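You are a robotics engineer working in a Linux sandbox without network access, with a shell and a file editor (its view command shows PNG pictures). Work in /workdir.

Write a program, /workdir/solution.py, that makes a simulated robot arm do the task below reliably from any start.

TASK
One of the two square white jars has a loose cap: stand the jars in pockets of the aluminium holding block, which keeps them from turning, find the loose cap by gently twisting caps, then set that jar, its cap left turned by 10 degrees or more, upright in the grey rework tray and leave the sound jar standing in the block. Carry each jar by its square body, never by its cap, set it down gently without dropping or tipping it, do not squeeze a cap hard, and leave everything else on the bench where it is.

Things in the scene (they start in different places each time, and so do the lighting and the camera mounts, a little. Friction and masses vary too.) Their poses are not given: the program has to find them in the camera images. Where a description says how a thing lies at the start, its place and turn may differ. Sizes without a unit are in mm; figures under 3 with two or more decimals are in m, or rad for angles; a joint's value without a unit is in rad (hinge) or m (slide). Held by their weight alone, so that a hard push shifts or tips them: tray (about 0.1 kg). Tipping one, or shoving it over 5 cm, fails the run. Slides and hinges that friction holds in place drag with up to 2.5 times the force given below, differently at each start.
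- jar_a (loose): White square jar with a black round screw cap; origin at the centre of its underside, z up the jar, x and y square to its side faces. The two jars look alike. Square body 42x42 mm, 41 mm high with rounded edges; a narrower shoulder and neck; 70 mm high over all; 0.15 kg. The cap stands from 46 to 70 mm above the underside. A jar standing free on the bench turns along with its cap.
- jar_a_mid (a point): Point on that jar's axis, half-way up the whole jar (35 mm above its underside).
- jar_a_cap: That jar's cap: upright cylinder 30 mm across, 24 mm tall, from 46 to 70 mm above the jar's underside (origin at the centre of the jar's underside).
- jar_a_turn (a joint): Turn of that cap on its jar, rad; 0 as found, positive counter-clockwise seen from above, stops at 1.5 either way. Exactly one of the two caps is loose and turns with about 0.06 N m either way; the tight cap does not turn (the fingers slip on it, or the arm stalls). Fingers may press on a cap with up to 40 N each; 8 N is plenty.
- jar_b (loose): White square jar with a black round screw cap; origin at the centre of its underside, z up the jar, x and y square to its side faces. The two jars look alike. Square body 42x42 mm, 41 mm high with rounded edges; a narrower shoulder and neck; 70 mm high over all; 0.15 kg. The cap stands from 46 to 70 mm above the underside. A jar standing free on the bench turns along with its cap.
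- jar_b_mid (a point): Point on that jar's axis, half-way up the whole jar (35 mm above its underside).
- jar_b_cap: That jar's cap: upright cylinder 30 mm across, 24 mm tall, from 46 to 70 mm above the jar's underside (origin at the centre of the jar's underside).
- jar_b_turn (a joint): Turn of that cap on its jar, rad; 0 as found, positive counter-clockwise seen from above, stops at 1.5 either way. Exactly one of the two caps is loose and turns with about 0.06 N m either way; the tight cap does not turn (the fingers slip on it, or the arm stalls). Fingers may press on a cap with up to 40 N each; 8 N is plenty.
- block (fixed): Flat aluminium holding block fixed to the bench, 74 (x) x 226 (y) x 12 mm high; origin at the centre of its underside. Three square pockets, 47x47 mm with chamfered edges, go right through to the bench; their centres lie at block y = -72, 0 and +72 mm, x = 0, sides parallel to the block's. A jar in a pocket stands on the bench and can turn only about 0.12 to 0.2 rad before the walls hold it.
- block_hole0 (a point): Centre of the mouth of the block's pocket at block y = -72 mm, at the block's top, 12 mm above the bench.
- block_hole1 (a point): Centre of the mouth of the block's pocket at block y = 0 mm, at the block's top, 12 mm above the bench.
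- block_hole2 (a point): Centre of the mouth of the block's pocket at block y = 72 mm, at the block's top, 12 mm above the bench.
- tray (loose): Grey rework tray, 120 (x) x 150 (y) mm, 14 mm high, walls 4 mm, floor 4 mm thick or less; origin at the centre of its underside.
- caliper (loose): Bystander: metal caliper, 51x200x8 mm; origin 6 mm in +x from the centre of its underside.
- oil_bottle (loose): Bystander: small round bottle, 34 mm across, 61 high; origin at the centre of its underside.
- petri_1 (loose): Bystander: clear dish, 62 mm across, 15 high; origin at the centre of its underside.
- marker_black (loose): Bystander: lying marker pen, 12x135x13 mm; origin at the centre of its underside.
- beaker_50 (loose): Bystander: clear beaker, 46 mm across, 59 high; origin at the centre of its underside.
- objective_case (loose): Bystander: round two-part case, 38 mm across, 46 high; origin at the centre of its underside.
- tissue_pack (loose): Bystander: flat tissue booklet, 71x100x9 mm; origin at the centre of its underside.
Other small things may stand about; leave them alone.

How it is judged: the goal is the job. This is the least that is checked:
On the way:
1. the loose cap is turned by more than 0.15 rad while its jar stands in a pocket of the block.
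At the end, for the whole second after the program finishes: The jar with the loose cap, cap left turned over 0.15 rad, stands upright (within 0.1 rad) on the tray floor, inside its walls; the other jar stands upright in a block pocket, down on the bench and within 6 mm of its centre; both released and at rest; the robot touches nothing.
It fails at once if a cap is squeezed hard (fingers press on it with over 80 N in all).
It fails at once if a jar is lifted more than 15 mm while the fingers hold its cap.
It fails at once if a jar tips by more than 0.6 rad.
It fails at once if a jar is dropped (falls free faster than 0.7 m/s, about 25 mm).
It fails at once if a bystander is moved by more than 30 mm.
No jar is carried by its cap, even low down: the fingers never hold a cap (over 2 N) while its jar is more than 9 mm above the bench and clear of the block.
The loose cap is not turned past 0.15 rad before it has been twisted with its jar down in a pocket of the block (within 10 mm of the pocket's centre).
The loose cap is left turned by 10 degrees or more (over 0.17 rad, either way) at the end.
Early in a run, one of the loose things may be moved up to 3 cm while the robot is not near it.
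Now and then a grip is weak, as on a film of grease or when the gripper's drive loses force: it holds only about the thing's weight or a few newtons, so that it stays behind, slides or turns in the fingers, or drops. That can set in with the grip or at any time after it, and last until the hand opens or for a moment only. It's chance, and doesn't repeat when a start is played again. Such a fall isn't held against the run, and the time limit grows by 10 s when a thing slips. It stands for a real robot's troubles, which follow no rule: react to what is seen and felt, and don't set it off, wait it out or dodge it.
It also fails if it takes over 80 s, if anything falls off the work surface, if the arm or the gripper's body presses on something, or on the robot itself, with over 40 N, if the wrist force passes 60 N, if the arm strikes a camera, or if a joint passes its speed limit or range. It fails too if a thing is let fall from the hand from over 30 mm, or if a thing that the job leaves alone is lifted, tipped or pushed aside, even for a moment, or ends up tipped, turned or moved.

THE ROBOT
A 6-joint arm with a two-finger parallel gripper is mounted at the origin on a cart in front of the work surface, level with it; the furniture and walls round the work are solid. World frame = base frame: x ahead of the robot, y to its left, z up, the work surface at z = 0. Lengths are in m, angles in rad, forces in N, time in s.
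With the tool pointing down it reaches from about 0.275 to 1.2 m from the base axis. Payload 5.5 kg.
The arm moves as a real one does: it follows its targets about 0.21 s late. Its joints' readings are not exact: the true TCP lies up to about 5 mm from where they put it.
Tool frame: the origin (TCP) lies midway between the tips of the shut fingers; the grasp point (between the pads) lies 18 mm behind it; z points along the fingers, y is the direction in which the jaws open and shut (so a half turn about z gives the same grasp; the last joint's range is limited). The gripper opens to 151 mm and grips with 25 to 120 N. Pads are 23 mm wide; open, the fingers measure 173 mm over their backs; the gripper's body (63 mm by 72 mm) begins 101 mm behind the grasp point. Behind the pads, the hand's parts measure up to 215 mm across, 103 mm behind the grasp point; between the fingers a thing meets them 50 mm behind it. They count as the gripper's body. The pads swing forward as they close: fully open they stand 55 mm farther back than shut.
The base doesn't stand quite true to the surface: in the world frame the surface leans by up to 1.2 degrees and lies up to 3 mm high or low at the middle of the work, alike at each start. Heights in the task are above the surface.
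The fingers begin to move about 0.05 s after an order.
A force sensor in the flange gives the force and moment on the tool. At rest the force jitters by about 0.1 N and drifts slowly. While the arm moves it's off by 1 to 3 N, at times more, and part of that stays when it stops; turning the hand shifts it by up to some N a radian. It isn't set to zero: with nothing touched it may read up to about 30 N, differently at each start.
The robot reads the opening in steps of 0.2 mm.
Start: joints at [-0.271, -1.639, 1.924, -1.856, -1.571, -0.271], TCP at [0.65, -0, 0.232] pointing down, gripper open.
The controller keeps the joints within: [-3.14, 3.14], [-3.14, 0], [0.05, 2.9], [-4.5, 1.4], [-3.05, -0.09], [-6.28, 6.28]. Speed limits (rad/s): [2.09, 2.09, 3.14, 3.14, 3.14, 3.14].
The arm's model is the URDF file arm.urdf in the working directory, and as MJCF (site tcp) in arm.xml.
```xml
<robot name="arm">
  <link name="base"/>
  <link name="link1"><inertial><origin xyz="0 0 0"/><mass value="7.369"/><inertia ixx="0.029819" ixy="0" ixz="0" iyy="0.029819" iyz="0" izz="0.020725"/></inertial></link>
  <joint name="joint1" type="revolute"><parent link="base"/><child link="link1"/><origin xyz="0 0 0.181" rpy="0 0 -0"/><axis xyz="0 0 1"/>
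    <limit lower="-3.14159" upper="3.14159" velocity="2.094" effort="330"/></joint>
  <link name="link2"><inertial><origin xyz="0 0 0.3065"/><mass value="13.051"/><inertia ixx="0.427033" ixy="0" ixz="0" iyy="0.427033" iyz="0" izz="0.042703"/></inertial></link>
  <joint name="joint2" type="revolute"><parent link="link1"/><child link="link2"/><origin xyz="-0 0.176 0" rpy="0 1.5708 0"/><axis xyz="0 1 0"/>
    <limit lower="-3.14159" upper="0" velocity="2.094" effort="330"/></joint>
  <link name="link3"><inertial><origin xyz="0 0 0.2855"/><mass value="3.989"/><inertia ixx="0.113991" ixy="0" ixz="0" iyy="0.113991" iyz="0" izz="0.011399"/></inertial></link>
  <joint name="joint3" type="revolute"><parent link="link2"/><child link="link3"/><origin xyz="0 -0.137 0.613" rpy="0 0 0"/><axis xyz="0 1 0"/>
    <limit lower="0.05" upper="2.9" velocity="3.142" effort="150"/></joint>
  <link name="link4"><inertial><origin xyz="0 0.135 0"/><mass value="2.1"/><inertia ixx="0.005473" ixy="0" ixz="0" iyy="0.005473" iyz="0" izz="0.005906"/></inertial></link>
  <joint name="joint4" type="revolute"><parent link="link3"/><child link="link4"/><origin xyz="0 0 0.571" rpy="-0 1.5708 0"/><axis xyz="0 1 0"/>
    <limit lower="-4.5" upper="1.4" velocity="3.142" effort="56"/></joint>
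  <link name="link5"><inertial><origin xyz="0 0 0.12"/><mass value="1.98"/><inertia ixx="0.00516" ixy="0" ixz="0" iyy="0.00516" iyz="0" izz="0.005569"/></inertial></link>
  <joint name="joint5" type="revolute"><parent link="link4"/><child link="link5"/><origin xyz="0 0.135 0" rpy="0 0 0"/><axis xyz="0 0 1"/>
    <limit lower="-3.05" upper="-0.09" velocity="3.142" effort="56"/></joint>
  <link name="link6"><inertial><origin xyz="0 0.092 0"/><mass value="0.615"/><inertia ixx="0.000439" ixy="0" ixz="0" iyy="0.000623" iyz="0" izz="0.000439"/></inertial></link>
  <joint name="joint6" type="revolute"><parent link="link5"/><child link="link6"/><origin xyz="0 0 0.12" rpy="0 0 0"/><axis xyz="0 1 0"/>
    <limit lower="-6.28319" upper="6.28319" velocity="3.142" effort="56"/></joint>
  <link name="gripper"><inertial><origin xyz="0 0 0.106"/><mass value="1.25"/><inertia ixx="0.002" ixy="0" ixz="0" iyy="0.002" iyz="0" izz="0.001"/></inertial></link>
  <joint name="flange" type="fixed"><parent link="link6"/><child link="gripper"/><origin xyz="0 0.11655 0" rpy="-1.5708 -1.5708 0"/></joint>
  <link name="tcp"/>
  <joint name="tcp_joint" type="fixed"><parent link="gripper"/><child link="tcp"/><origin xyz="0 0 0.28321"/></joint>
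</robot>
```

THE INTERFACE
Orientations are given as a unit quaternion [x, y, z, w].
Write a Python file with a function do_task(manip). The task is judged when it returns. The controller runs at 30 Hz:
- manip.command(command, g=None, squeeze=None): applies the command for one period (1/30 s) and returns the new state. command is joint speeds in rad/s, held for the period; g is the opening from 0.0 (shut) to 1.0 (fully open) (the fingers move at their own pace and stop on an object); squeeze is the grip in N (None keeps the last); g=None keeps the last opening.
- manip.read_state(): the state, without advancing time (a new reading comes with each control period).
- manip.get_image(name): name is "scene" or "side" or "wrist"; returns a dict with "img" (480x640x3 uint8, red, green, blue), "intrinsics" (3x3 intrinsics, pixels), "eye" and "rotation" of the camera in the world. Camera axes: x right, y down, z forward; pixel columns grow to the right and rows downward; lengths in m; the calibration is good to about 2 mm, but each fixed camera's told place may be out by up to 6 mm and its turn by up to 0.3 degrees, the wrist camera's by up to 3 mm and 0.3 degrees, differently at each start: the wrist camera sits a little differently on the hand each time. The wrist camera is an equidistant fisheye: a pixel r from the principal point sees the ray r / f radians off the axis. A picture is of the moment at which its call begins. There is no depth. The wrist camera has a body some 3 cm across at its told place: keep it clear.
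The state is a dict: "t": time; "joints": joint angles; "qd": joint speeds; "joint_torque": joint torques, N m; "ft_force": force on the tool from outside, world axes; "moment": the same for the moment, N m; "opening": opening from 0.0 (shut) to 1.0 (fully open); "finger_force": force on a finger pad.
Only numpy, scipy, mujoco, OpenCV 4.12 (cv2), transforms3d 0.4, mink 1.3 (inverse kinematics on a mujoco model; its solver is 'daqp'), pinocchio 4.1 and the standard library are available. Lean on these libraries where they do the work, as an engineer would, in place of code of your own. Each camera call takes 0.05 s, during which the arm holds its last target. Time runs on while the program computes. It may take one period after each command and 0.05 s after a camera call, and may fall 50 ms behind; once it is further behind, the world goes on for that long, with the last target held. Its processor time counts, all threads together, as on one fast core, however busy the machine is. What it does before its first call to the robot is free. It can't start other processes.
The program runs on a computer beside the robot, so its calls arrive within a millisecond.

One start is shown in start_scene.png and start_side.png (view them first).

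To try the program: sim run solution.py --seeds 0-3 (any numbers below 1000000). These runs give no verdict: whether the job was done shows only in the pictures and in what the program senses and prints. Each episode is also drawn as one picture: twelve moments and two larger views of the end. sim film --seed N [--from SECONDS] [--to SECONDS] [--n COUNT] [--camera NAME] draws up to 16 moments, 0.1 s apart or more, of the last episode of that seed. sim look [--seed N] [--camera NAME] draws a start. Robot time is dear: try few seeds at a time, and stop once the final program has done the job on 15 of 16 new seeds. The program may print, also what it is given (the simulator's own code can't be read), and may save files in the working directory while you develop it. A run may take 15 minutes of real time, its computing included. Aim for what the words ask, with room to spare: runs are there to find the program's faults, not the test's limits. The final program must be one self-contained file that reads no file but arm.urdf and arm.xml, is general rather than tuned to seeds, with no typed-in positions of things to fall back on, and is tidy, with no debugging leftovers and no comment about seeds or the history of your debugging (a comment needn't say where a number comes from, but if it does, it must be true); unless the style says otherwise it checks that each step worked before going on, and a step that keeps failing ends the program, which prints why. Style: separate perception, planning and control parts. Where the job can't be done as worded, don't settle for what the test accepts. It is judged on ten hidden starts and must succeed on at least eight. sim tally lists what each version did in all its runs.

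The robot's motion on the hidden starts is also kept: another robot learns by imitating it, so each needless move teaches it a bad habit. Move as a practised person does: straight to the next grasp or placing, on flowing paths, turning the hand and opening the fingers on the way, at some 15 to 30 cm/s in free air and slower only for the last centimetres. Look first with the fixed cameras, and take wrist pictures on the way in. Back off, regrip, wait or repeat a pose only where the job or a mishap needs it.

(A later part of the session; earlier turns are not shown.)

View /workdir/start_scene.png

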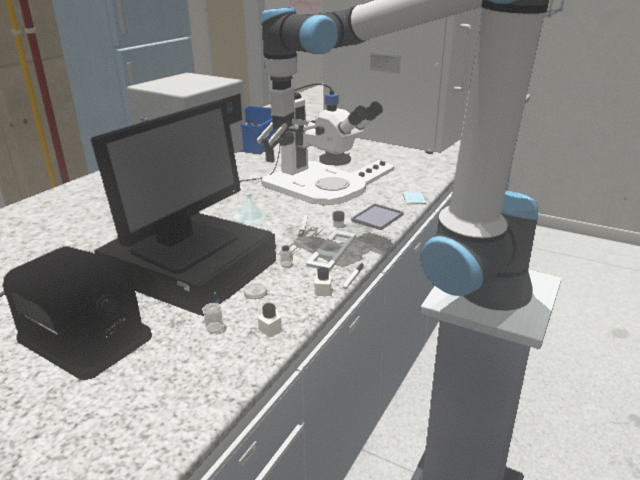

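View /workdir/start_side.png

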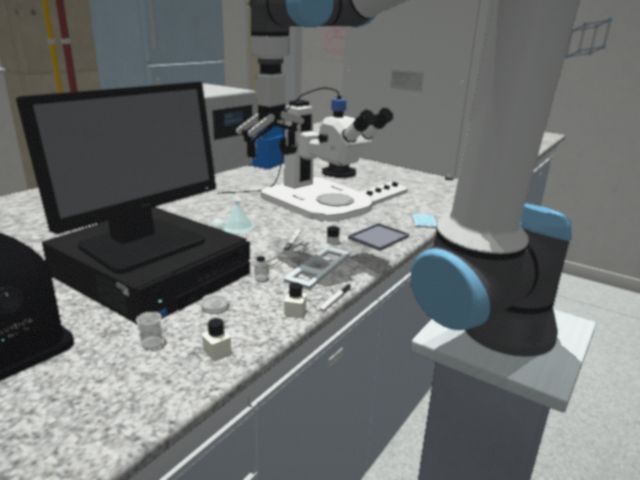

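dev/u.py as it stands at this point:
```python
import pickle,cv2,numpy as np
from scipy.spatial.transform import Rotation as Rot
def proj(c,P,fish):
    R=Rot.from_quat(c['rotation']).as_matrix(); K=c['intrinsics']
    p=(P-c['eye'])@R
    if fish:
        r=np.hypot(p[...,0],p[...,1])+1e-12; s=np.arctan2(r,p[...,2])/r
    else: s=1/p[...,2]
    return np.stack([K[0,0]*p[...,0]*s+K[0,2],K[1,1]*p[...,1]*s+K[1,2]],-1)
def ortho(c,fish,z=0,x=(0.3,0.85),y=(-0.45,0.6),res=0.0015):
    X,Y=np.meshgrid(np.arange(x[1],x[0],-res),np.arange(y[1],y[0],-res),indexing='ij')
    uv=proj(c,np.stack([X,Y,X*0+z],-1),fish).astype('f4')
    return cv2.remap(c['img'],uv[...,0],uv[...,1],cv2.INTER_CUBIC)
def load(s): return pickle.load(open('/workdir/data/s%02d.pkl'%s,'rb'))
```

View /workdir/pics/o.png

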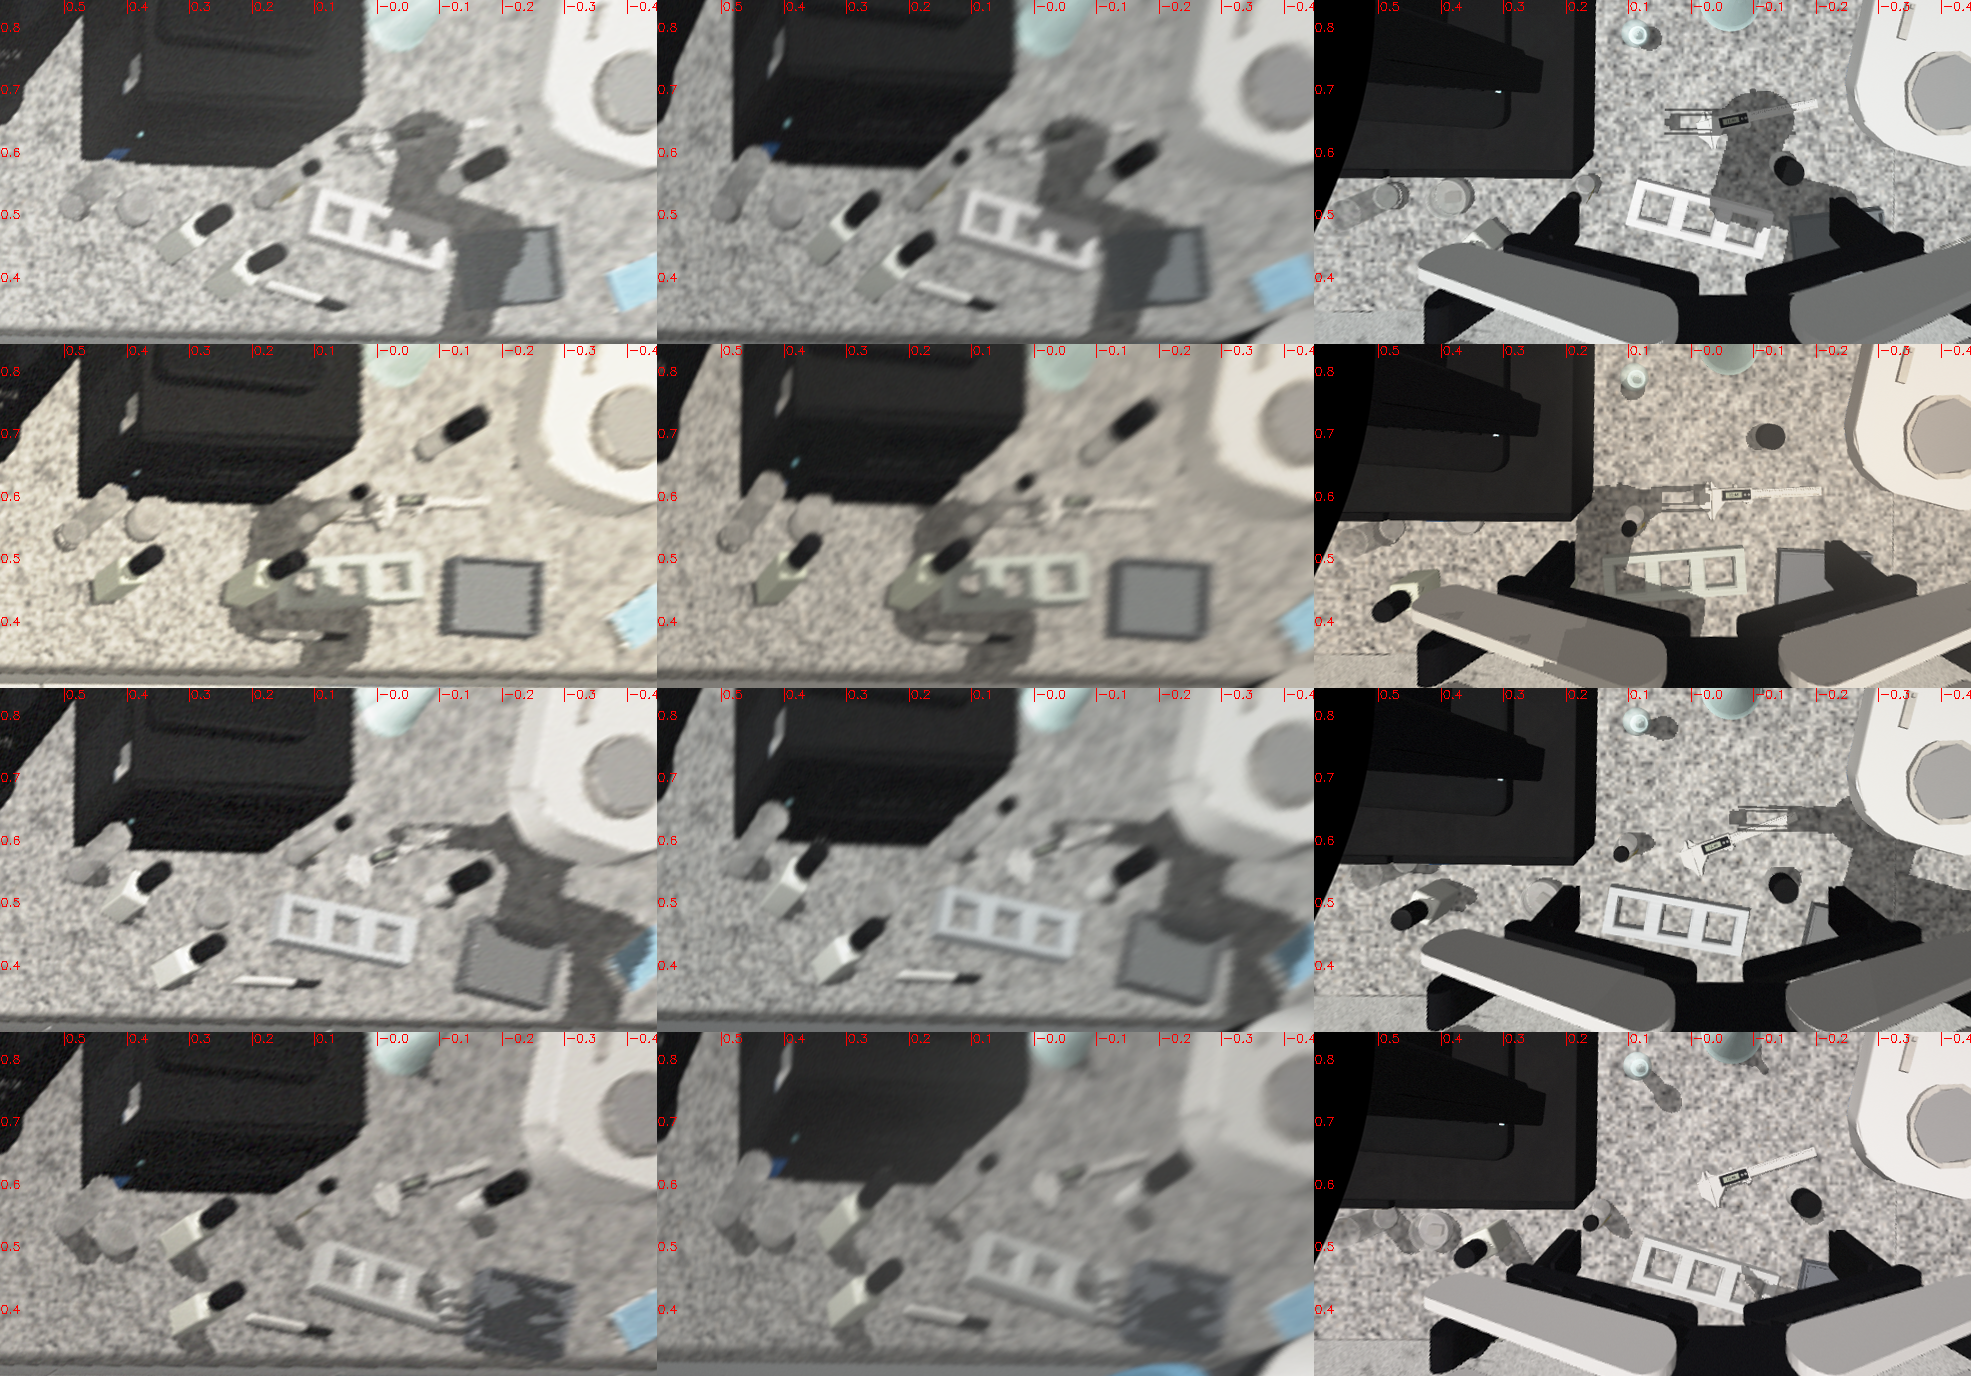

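```bash
cd /workdir/dev; python - <<'E'
from u import *
rows=[]
for s in (0,2,11,13,17,20):
    d=load(s); r=[]
    r.append(cv2.resize(d['scene']['img'][200:350,200:400],None,fx=4,fy=4,interpolation=cv2.INTER_CUBIC))
    rows.append(np.hstack(r))
cv2.imwrite('../pics/o.png',np.vstack([np.hstack(rows[i:i+2]) for i in (0,2,4)])[...,::-1])
E
cat > probe.py <<'E'
import numpy as np, pickle
def do_task(m):
    log=[]; s=m.read_state(); q=s['joints'].copy()
    def st(v,**k):
        nonlocal q
        s=m.command(v,**k); q=q+np.array(v)/30; log.append((s,q.copy())); return s
    z=np.zeros(6)
    for i in range(15): st(z)
    for i in range(20): st(np.array([-.15,-.1,0,0,0,.5]))
    for i in range(30): st(z)
    for i in range(20):
        st(np.array([.15,.1,0,0,0,-.5]))
        if i==10: m.get_image('wrist')
    for i in range(30): st(z)
    ims=[]
    for g in (65/151,42/151,30/151,0):
        for i in range(40): st(z,g=g,squeeze=25)
        ims.append([m.get_image(n) for n in ('wrist','scene','side')])
    pickle.dump((log,ims),open('data/probe.pkl','wb'))
E
cd ..; sim run dev/probe.py --seeds 0; python - <<'E'
import pickle,numpy as np,cv2
np.set_printoptions(precision=4,suppress=True,linewidth=200)
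log,ims=pickle.load(open('data/probe.pkl','rb'))
for i,(s,q) in enumerate(log):
    if 10<i<115 and i%2==0 or i>=115 and i%3==0: print('%.3f'%s['t'],(q-log[0][1])[[0,1,5]],(s['joints']-log[0][1])[[0,1,5]],s['ft_force'],s['moment'],'%.4f'%s['opening'],s['finger_force'])
cv2.imwrite('pics/g.png',np.vstack([np.hstack([ims[i][0]['img'] for i in (0,1,2)]),np.hstack([cv2.resize(ims[i][1]['img'][60:180,200:360],None,fx=4,fy=4,interpolation=cv2.INTER_CUBIC) for i in (0,1,3)])])[...,::-1])
E
```

View /workdir/pics/o.png

View /workdir/pics/g.png

```text
seed 0: ran (11.12 s)
  peaks (forces smoothed over 0.04 s; joint_speed as a share of its limit): {'wrist_N': 0.83, 'joint_speed': 0.16}
seed 0 drawn, picture: /workdir/pics/film_27_0.png
1 run
0.433 [0. 0. 0.] [0. 0. 0.] [ 2.5521  4.2937 -7.1953] [ 0.0813 -0.0667 -0.0171] 1.0002 0.0
0.500 [0. 0. 0.] [ 0. -0.  0.] [ 2.6274  4.1384 -7.1281] [ 0.0813 -0.0757 -0.0153] 1.0002 0.0
0.567 [-0.01   -0.0067  0.0333] [-0.0002 -0.0001  0.0005] [ 2.8122  4.6886 -7.9172] [ 0.162  -0.1039 -0.006 ] 1.0002 0.0
0.633 [-0.02   -0.0133  0.0667] [-0.0022 -0.0014  0.0075] [ 2.7903  5.4151 -8.2521] [ 0.202  -0.1037 -0.0074] 1.0002 0.0
0.700 [-0.03 -0.02  0.1 ] [-0.0069 -0.0046  0.0235] [ 1.7818  5.0529 -8.0464] [ 0.1753 -0.0789 -0.0009] 1.0002 0.0
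0.767 [-0.04   -0.0267  0.1333] [-0.0137 -0.0091  0.0463] [ 1.345   4.7807 -6.4071] [ 0.1683 -0.0568 -0.0087] 1.0002 0.0
0.833 [-0.05   -0.0333  0.1667] [-0.0219 -0.0146  0.0733] [ 2.015   4.2787 -6.597 ] [ 0.1473 -0.0408 -0.0014] 1.0002 0.0
0.900 [-0.06 -0.04  0.2 ] [-0.0308 -0.0205  0.1031] [ 3.2327  4.1704 -8.08  ] [ 0.1274 -0.0504 -0.0116] 1.0002 0.0
0.967 [-0.07   -0.0467  0.2333] [-0.0403 -0.0268  0.1344] [ 3.0352  3.6731 -8.6357] [ 0.1197 -0.023  -0.0061] 1.0002 0.0
1.033 [-0.08   -0.0533  0.2667] [-0.0499 -0.0333  0.1665] [ 4.5438  4.9134 -6.5122] [ 0.1169 -0.0147 -0.0064] 1.0002 0.0
1.100 [-0.09 -0.06  0.3 ] [-0.0597 -0.0398  0.1992] [ 4.6203  3.939  -7.9318] [ 0.1143  0.0005 -0.013 ] 1.0002 0.0
1.167 [-0.1    -0.0667  0.3333] [-0.0697 -0.0464  0.2322] [ 5.0444  3.797  -7.8944] [ 0.1231  0.0246 -0.0052] 1.0002 0.0
1.233 [-0.1    -0.0667  0.3333] [-0.0794 -0.053   0.2648] [ 5.0045  2.866  -7.7457] [ 0.0182  0.0609 -0.0253] 1.0002 0.0
1.300 [-0.1    -0.0667  0.3333] [-0.0874 -0.0583  0.291 ] [ 3.8391  2.5238 -6.6722] [ 0.0091  0.0947 -0.0202] 1.0002 0.0
1.367 [-0.1    -0.0667  0.3333] [-0.0926 -0.0618  0.3083] [ 4.8544  4.3609 -7.537 ] [ 0.0484  0.0888 -0.0124] 1.0002 0.0
1.433 [-0.1    -0.0667  0.3333] [-0.0958 -0.0639  0.3189] [ 5.6869  2.9503 -7.4013] [ 0.0957  0.0738 -0.0114] 1.0002 0.0
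1.500 [-0.1    -0.0667  0.3333] [-0.0977 -0.0651  0.3251] [ 5.756   3.7314 -7.494 ] [ 0.1166  0.0675 -0.0143] 1.0002 0.0
1.567 [-0.1    -0.0667  0.3333] [-0.0987 -0.0658  0.3287] [ 5.277   3.1931 -7.3903] [ 0.1217  0.0747 -0.0031] 1.0002 0.0
1.633 [-0.1    -0.0667  0.3333] [-0.0993 -0.0662  0.3308] [ 5.8787  3.1975 -7.1002] [ 0.1274  0.055  -0.01  ] 1.0002 0.0
1.700 [-0.1    -0.0667  0.3333] [-0.0996 -0.0664  0.3319] [ 6.05    3.4163 -7.7318] [ 0.1338  0.0531 -0.0096] 1.0002 0.0
1.767 [-0.1    -0.0667  0.3333] [-0.0998 -0.0665  0.3326] [ 6.1857  3.6217 -8.0264] [ 0.1532  0.0563 -0.0063] 1.0002 0.0
1.833 [-0.1    -0.0667  0.3333] [-0.0999 -0.0666  0.3329] [ 6.2395  3.4542 -8.0542] [ 0.1424  0.0451 -0.0116] 1.0002 0.0
1.900 [-0.1    -0.0667  0.3333] [-0.0999 -0.0666  0.3331] [ 6.4685  3.8567 -7.877 ] [ 0.15    0.044  -0.0094] 1.0002 0.0
1.967 [-0.1    -0.0667  0.3333] [-0.1    -0.0666  0.3332] [ 6.4772  3.6149 -7.8195] [ 0.1513  0.0458 -0.0057] 1.0002 0.0
2.033 [-0.1    -0.0667  0.3333] [-0.1    -0.0667  0.3333] [ 6.5735  3.8537 -7.9059] [ 0.1474  0.0473 -0.0088] 1.0002 0.0
2.100 [-0.1    -0.0667  0.3333] [-0.1    -0.0667  0.3333] [ 6.3907  3.6273 -7.9362] [ 0.1427  0.0449 -0.0079] 1.0002 0.0
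2.167 [-0.1    -0.0667  0.3333] [-0.1    -0.0667  0.3333] [ 6.2179  3.7079 -8.0651] [ 0.1446  0.0495 -0.0113] 1.0002 0.0
2.233 [-0.09 -0.06  0.3 ] [-0.0997 -0.0666  0.3327] [ 5.8366  3.6064 -7.763 ] [ 0.0817  0.0933 -0.0219] 1.0002 0.0
2.300 [-0.08   -0.0533  0.2667] [-0.0978 -0.0653  0.3258] [ 5.0353  3.7517 -6.685 ] [ 0.0312  0.1188 -0.0112] 1.0002 0.0
2.367 [-0.07   -0.0467  0.2333] [-0.0931 -0.0621  0.3098] [ 4.5793  2.3484 -8.0457] [ 0.0088  0.0979 -0.0326] 1.0002 0.0
2.433 [-0.06 -0.04  0.2 ] [-0.0863 -0.0576  0.2871] [ 5.2442  3.1229 -7.3738] [ 0.0723  0.0656 -0.0202] 1.0002 0.0
2.500 [-0.05   -0.0333  0.1667] [-0.0781 -0.0521  0.26  ] [ 4.6466  2.8393 -7.9109] [ 0.067   0.0334 -0.0183] 1.0002 0.0
2.617 [-0.04   -0.0267  0.1333] [-0.0625 -0.0417  0.2083] [ 4.8775  4.1867 -7.8057] [ 0.2134 -0.0298 -0.0047] 1.0002 0.0
2.683 [-0.03 -0.02  0.1 ] [-0.0548 -0.0365  0.1828] [ 3.9039  3.4046 -8.1584] [ 0.0755  0.0136 -0.0142] 1.0002 0.0
2.750 [-0.02   -0.0133  0.0667] [-0.0469 -0.0313  0.1565] [ 4.1291  4.2929 -7.8697] [ 0.0583 -0.0001 -0.0177] 1.0002 0.0
2.817 [-0.01   -0.0067  0.0333] [-0.0384 -0.0256  0.1279] [ 3.9593  3.9023 -7.039 ] [ 0.0684 -0.0111 -0.0142] 1.0002 0.0
2.883 [0. 0. 0.] [-0.0293 -0.0195  0.0975] [ 3.8738  3.1329 -7.0471] [ 0.0802 -0.0489 -0.0143] 1.0002 0.0
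2.950 [0. 0. 0.] [-0.02   -0.0133  0.0664] [ 3.9053  4.866  -6.5732] [ 0.1713 -0.072   0.001 ] 1.0002 0.0
3.017 [0. 0. 0.] [-0.0123 -0.0081  0.0411] [ 2.3822  3.2587 -7.264 ] [ 0.198  -0.0773 -0.0111] 1.0002 0.0
3.083 [0. 0. 0.] [-0.0072 -0.0047  0.0244] [ 3.8155  5.4678 -7.613 ] [ 0.1769 -0.0938 -0.0164] 1.0002 0.0
3.150 [0. 0. 0.] [-0.0041 -0.0027  0.0141] [ 2.8491  3.9864 -8.4679] [ 0.1093 -0.0713 -0.0144] 1.0002 0.0
3.217 [0. 0. 0.] [-0.0023 -0.0015  0.008 ] [ 2.548   3.8262 -7.0098] [ 0.1062 -0.0652 -0.0095] 1.0002 0.0
3.283 [0. 0. 0.] [-0.0013 -0.0008  0.0045] [ 2.2653  4.2589 -6.918 ] [ 0.1037 -0.062  -0.0115] 1.0002 0.0
3.350 [0. 0. 0.] [-0.0007 -0.0005  0.0025] [ 2.162   4.0052 -6.757 ] [ 0.0917 -0.0604 -0.0033] 1.0002 0.0
3.417 [0. 0. 0.] [-0.0004 -0.0002  0.0014] [ 2.0338  4.1876 -7.1858] [ 0.0683 -0.0526 -0.0067] 1.0002 0.0
3.483 [0. 0. 0.] [-0.0002 -0.0001  0.0008] [ 1.7239  4.4075 -6.9085] [ 0.0849 -0.039  -0.0099] 1.0002 0.0
3.550 [0. 0. 0.] [-0.0001 -0.0001  0.0004] [ 1.8471  4.3192 -6.9391] [ 0.0868 -0.041  -0.0097] 1.0002 0.0
3.617 [0. 0. 0.] [-0.0001 -0.      0.0002] [ 1.5619  4.4894 -7.181 ] [ 0.073  -0.0408 -0.0011] 1.0002 0.0
3.683 [0. 0. 0.] [-0.     -0.      0.0001] [ 1.7639  4.5853 -7.1755] [ 0.0846 -0.0404  0.0062] 1.0002 0.0
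3.750 [0. 0. 0.] [-0.     -0.      0.0001] [ 1.8335  4.4572 -7.5833] [ 0.0809 -0.0455 -0.0008] 1.0002 0.0
3.817 [0. 0. 0.] [-0. -0.  0.] [ 1.884   4.6037 -7.1235] [ 0.0791 -0.039  -0.0102] 1.0002 0.0
3.883 [0. 0. 0.] [-0. -0.  0.] [ 1.7149  4.2534 -7.1886] [ 0.0854 -0.0348 -0.0058] 1.0002 0.0
3.983 [0. 0. 0.] [ 0. -0.  0.] [ 1.7343  4.2638 -7.1458] [ 0.0734 -0.0357 -0.0061] 0.9706 0.0
4.083 [0. 0. 0.] [-0.  0.  0.] [ 1.5118  4.3367 -7.2696] [ 0.0888 -0.0367 -0.0054] 0.8912 0.0
4.183 [0. 0. 0.] [0. 0. 0.] [ 1.6043  4.3469 -7.4749] [ 0.0906 -0.0417 -0.0014] 0.7875 0.0
4.283 [0. 0. 0.] [0. 0. 0.] [ 1.6963  4.4137 -7.5219] [ 0.0895 -0.0347 -0.002 ] 0.6637 0.0
4.383 [0. 0. 0.] [0. 0. 0.] [ 1.8611  4.1979 -7.5362] [ 0.0886 -0.0506 -0.0038] 0.5344 0.0
4.483 [0. 0. 0.] [0. 0. 0.] [ 1.5997  4.5746 -7.3761] [ 0.0876 -0.0446 -0.0054] 0.4348 0.0
4.583 [0. 0. 0.] [-0.  0.  0.] [ 1.8559  4.5565 -7.2243] [ 0.0874 -0.0432 -0.012 ] 0.4308 0.0
4.683 [0. 0. 0.] [0. 0. 0.] [ 1.3556  4.3197 -6.8159] [ 0.0823 -0.0353  0.0002] 0.4308 0.0
4.783 [0. 0. 0.] [ 0. -0.  0.] [ 1.5644  4.4959 -7.448 ] [ 0.0865 -0.0414 -0.0042] 0.4308 0.0
4.883 [0. 0. 0.] [-0.  0.  0.] [ 1.4993  4.5438 -7.2319] [ 0.0813 -0.0392 -0.0069] 0.4308 0.0
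4.983 [0. 0. 0.] [0. 0. 0.] [ 1.7068  4.6377 -7.4451] [ 0.0832 -0.0385 -0.0016] 0.4308 0.0
5.083 [0. 0. 0.] [ 0.  0. -0.] [ 1.6742  4.4033 -7.0749] [ 0.0866 -0.0346 -0.0027] 0.4308 0.0
5.183 [0. 0. 0.] [0. 0. 0.] [ 1.8439  4.6739 -7.3869] [ 0.0844 -0.0378 -0.0069] 0.4308 0.0
5.433 [0. 0. 0.] [0. 0. 0.] [ 1.6785  4.5573 -7.4863] [ 0.0794 -0.0426 -0.0058] 0.4200 0.0
5.533 [0. 0. 0.] [-0. -0.  0.] [ 1.7064  4.2436 -7.6559] [ 0.0839 -0.0434 -0.0054] 0.3177 0.0
5.633 [0. 0. 0.] [0. 0. 0.] [ 1.5806  4.3038 -7.0712] [ 0.0891 -0.0354 -0.0027] 0.2787 0.0
5.733 [0. 0. 0.] [0. 0. 0.] [ 1.7549  4.2919 -6.7614] [ 0.0858 -0.0436 -0.0053] 0.2787 0.0
5.833 [0. 0. 0.] [0. 0. 0.] [ 1.6525  4.3796 -7.3581] [ 0.085  -0.0414 -0.0113] 0.2787 0.0
5.933 [0. 0. 0.] [0. 0. 0.] [ 1.7107  4.6771 -7.4333] [ 0.0815 -0.0372 -0.0093] 0.2787 0.0
6.033 [0. 0. 0.] [0. 0. 0.] [ 1.7934  4.3446 -7.2629] [ 0.074  -0.0412 -0.0069] 0.2787 0.0
6.133 [0. 0. 0.] [0. 0. 0.] [ 1.5825  4.3055 -7.1731] [ 0.0787 -0.0362 -0.0035] 0.2787 0.0
6.233 [0. 0. 0.] [ 0. -0.  0.] [ 1.597   4.369  -7.0798] [ 0.0762 -0.0388 -0.0031] 0.2787 0.0
6.333 [0. 0. 0.] [0. 0. 0.] [ 1.8378  4.2513 -7.3536] [ 0.0833 -0.0436 -0.0034] 0.2787 0.0
6.433 [0. 0. 0.] [0. 0. 0.] [ 1.6151  4.2918 -7.1339] [ 0.0786 -0.032  -0.0068] 0.2787 0.0
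6.533 [0. 0. 0.] [-0.  0.  0.] [ 1.7557  4.2556 -7.0111] [ 0.0813 -0.0422  0.0004] 0.2787 0.0
6.633 [0. 0. 0.] [-0. -0.  0.] [ 1.5874  4.5305 -7.0884] [ 0.0875 -0.0308 -0.0045] 0.2787 0.0
6.883 [0. 0. 0.] [ 0. -0.  0.] [ 1.5085  4.3954 -7.346 ] [ 0.0803 -0.0349  0.001 ] 0.2787 0.0
6.983 [0. 0. 0.] [-0. -0.  0.] [ 1.578   4.4457 -7.199 ] [ 0.0771 -0.0395  0.0013] 0.2046 0.0
7.083 [0. 0. 0.] [0. 0. 0.] [ 1.9976  4.3226 -7.5477] [ 0.0859 -0.0323 -0.0025] 0.1992 0.0
7.183 [0. 0. 0.] [0. 0. 0.] [ 1.3645  4.5418 -7.2289] [ 0.089  -0.0354 -0.0011] 0.1992 0.0
7.283 [0. 0. 0.] [ 0. -0.  0.] [ 1.8385  4.5868 -7.1347] [ 0.0842 -0.045  -0.0092] 0.1992 0.0
7.383 [0. 0. 0.] [0. 0. 0.] [ 1.8753  4.0768 -7.2537] [ 0.0862 -0.0485 -0.0039] 0.1992 0.0
7.483 [0. 0. 0.] [0. 0. 0.] [ 1.8362  4.5407 -7.3483] [ 0.0829 -0.0341 -0.0041] 0.1992 0.0
7.583 [0. 0. 0.] [0. 0. 0.] [ 1.8453  4.3553 -7.2022] [ 0.0834 -0.0444 -0.0029] 0.1992 0.0
7.683 [0. 0. 0.] [0. 0. 0.] [ 1.5964  4.3118 -7.2025] [ 0.0911 -0.0476 -0.0086] 0.1992 0.0
7.783 [0. 0. 0.] [0. 0. 0.] [ 1.8114  4.466  -7.7157] [ 0.0847 -0.0394 -0.0045] 0.1992 0.0
7.883 [0. 0. 0.] [-0.  0.  0.] [ 1.6487  3.9468 -7.2376] [ 0.0914 -0.0434 -0.0105] 0.1992 0.0
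7.983 [0. 0. 0.] [0. 0. 0.] [ 1.9139  4.3721 -7.5644] [ 0.0806 -0.0367 -0.005 ] 0.1992 0.0
8.083 [0. 0. 0.] [0. 0. 0.] [ 1.9706  4.3875 -7.3966] [ 0.0884 -0.0452 -0.0048] 0.1992 0.0
8.183 [0. 0. 0.] [ 0. -0.  0.] [ 1.8291  4.2505 -7.2627] [ 0.081  -0.0483 -0.004 ] 0.1992 0.0
8.433 [0. 0. 0.] [ 0. -0.  0.] [ 1.6658  4.2653 -7.307 ] [ 0.0761 -0.0464 -0.0071] 0.1562 0.0
8.533 [0. 0. 0.] [-0.  0.  0.] [ 1.693   4.6148 -7.2046] [ 0.0888 -0.0373 -0.0009] 0.0512 0.0
8.633 [0. 0. 0.] [-0.  0.  0.] [ 1.8224  4.4351 -7.5727] [ 0.0819 -0.0451 -0.0076] 0.0000 0.0
8.733 [0. 0. 0.] [0. 0. 0.] [ 2.0019  4.4499 -7.2193] [ 0.0819 -0.0406 -0.0064] 0.0000 0.0
8.833 [0. 0. 0.] [ 0. -0.  0.] [ 1.6675  4.3482 -7.2009] [ 0.0847 -0.0481 -0.005 ] 0.0000 0.0
8.933 [0. 0. 0.] [ 0. -0.  0.] [ 1.4906  4.431  -7.4323] [ 0.0835 -0.0413  0.0005] 0.0000 0.0
9.033 [0. 0. 0.] [ 0. -0.  0.] [ 1.8941  4.4303 -7.1223] [ 0.0842 -0.0438 -0.0055] 0.0000 0.0
9.133 [0. 0. 0.] [-0. -0.  0.] [ 1.7026  4.565  -7.2313] [ 0.0882 -0.0443  0.0002] -0.0000 0.0
9.233 [0. 0. 0.] [0. 0. 0.] [ 1.6504  4.4252 -7.2948] [ 0.0847 -0.0385 -0.0081] 0.0000 0.0
9.333 [0. 0. 0.] [-0.  0.  0.] [ 1.7504  4.5771 -7.2737] [ 0.081  -0.0319 -0.0083] 0.0000 0.0
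9.433 [0. 0. 0.] [0. 0. 0.] [ 1.9354  4.1842 -7.2661] [ 0.0833 -0.0373 -0.0058] 0.0000 0.0
9.533 [0. 0. 0.] [0. 0. 0.] [ 1.9612  4.2536 -7.5138] [ 0.077  -0.042  -0.0067] 0.0000 0.0
9.633 [0. 0. 0.] [0. 0. 0.] [ 1.8311  4.5722 -7.3822] [ 0.0785 -0.0386 -0.0136] 0.0000 0.0
```

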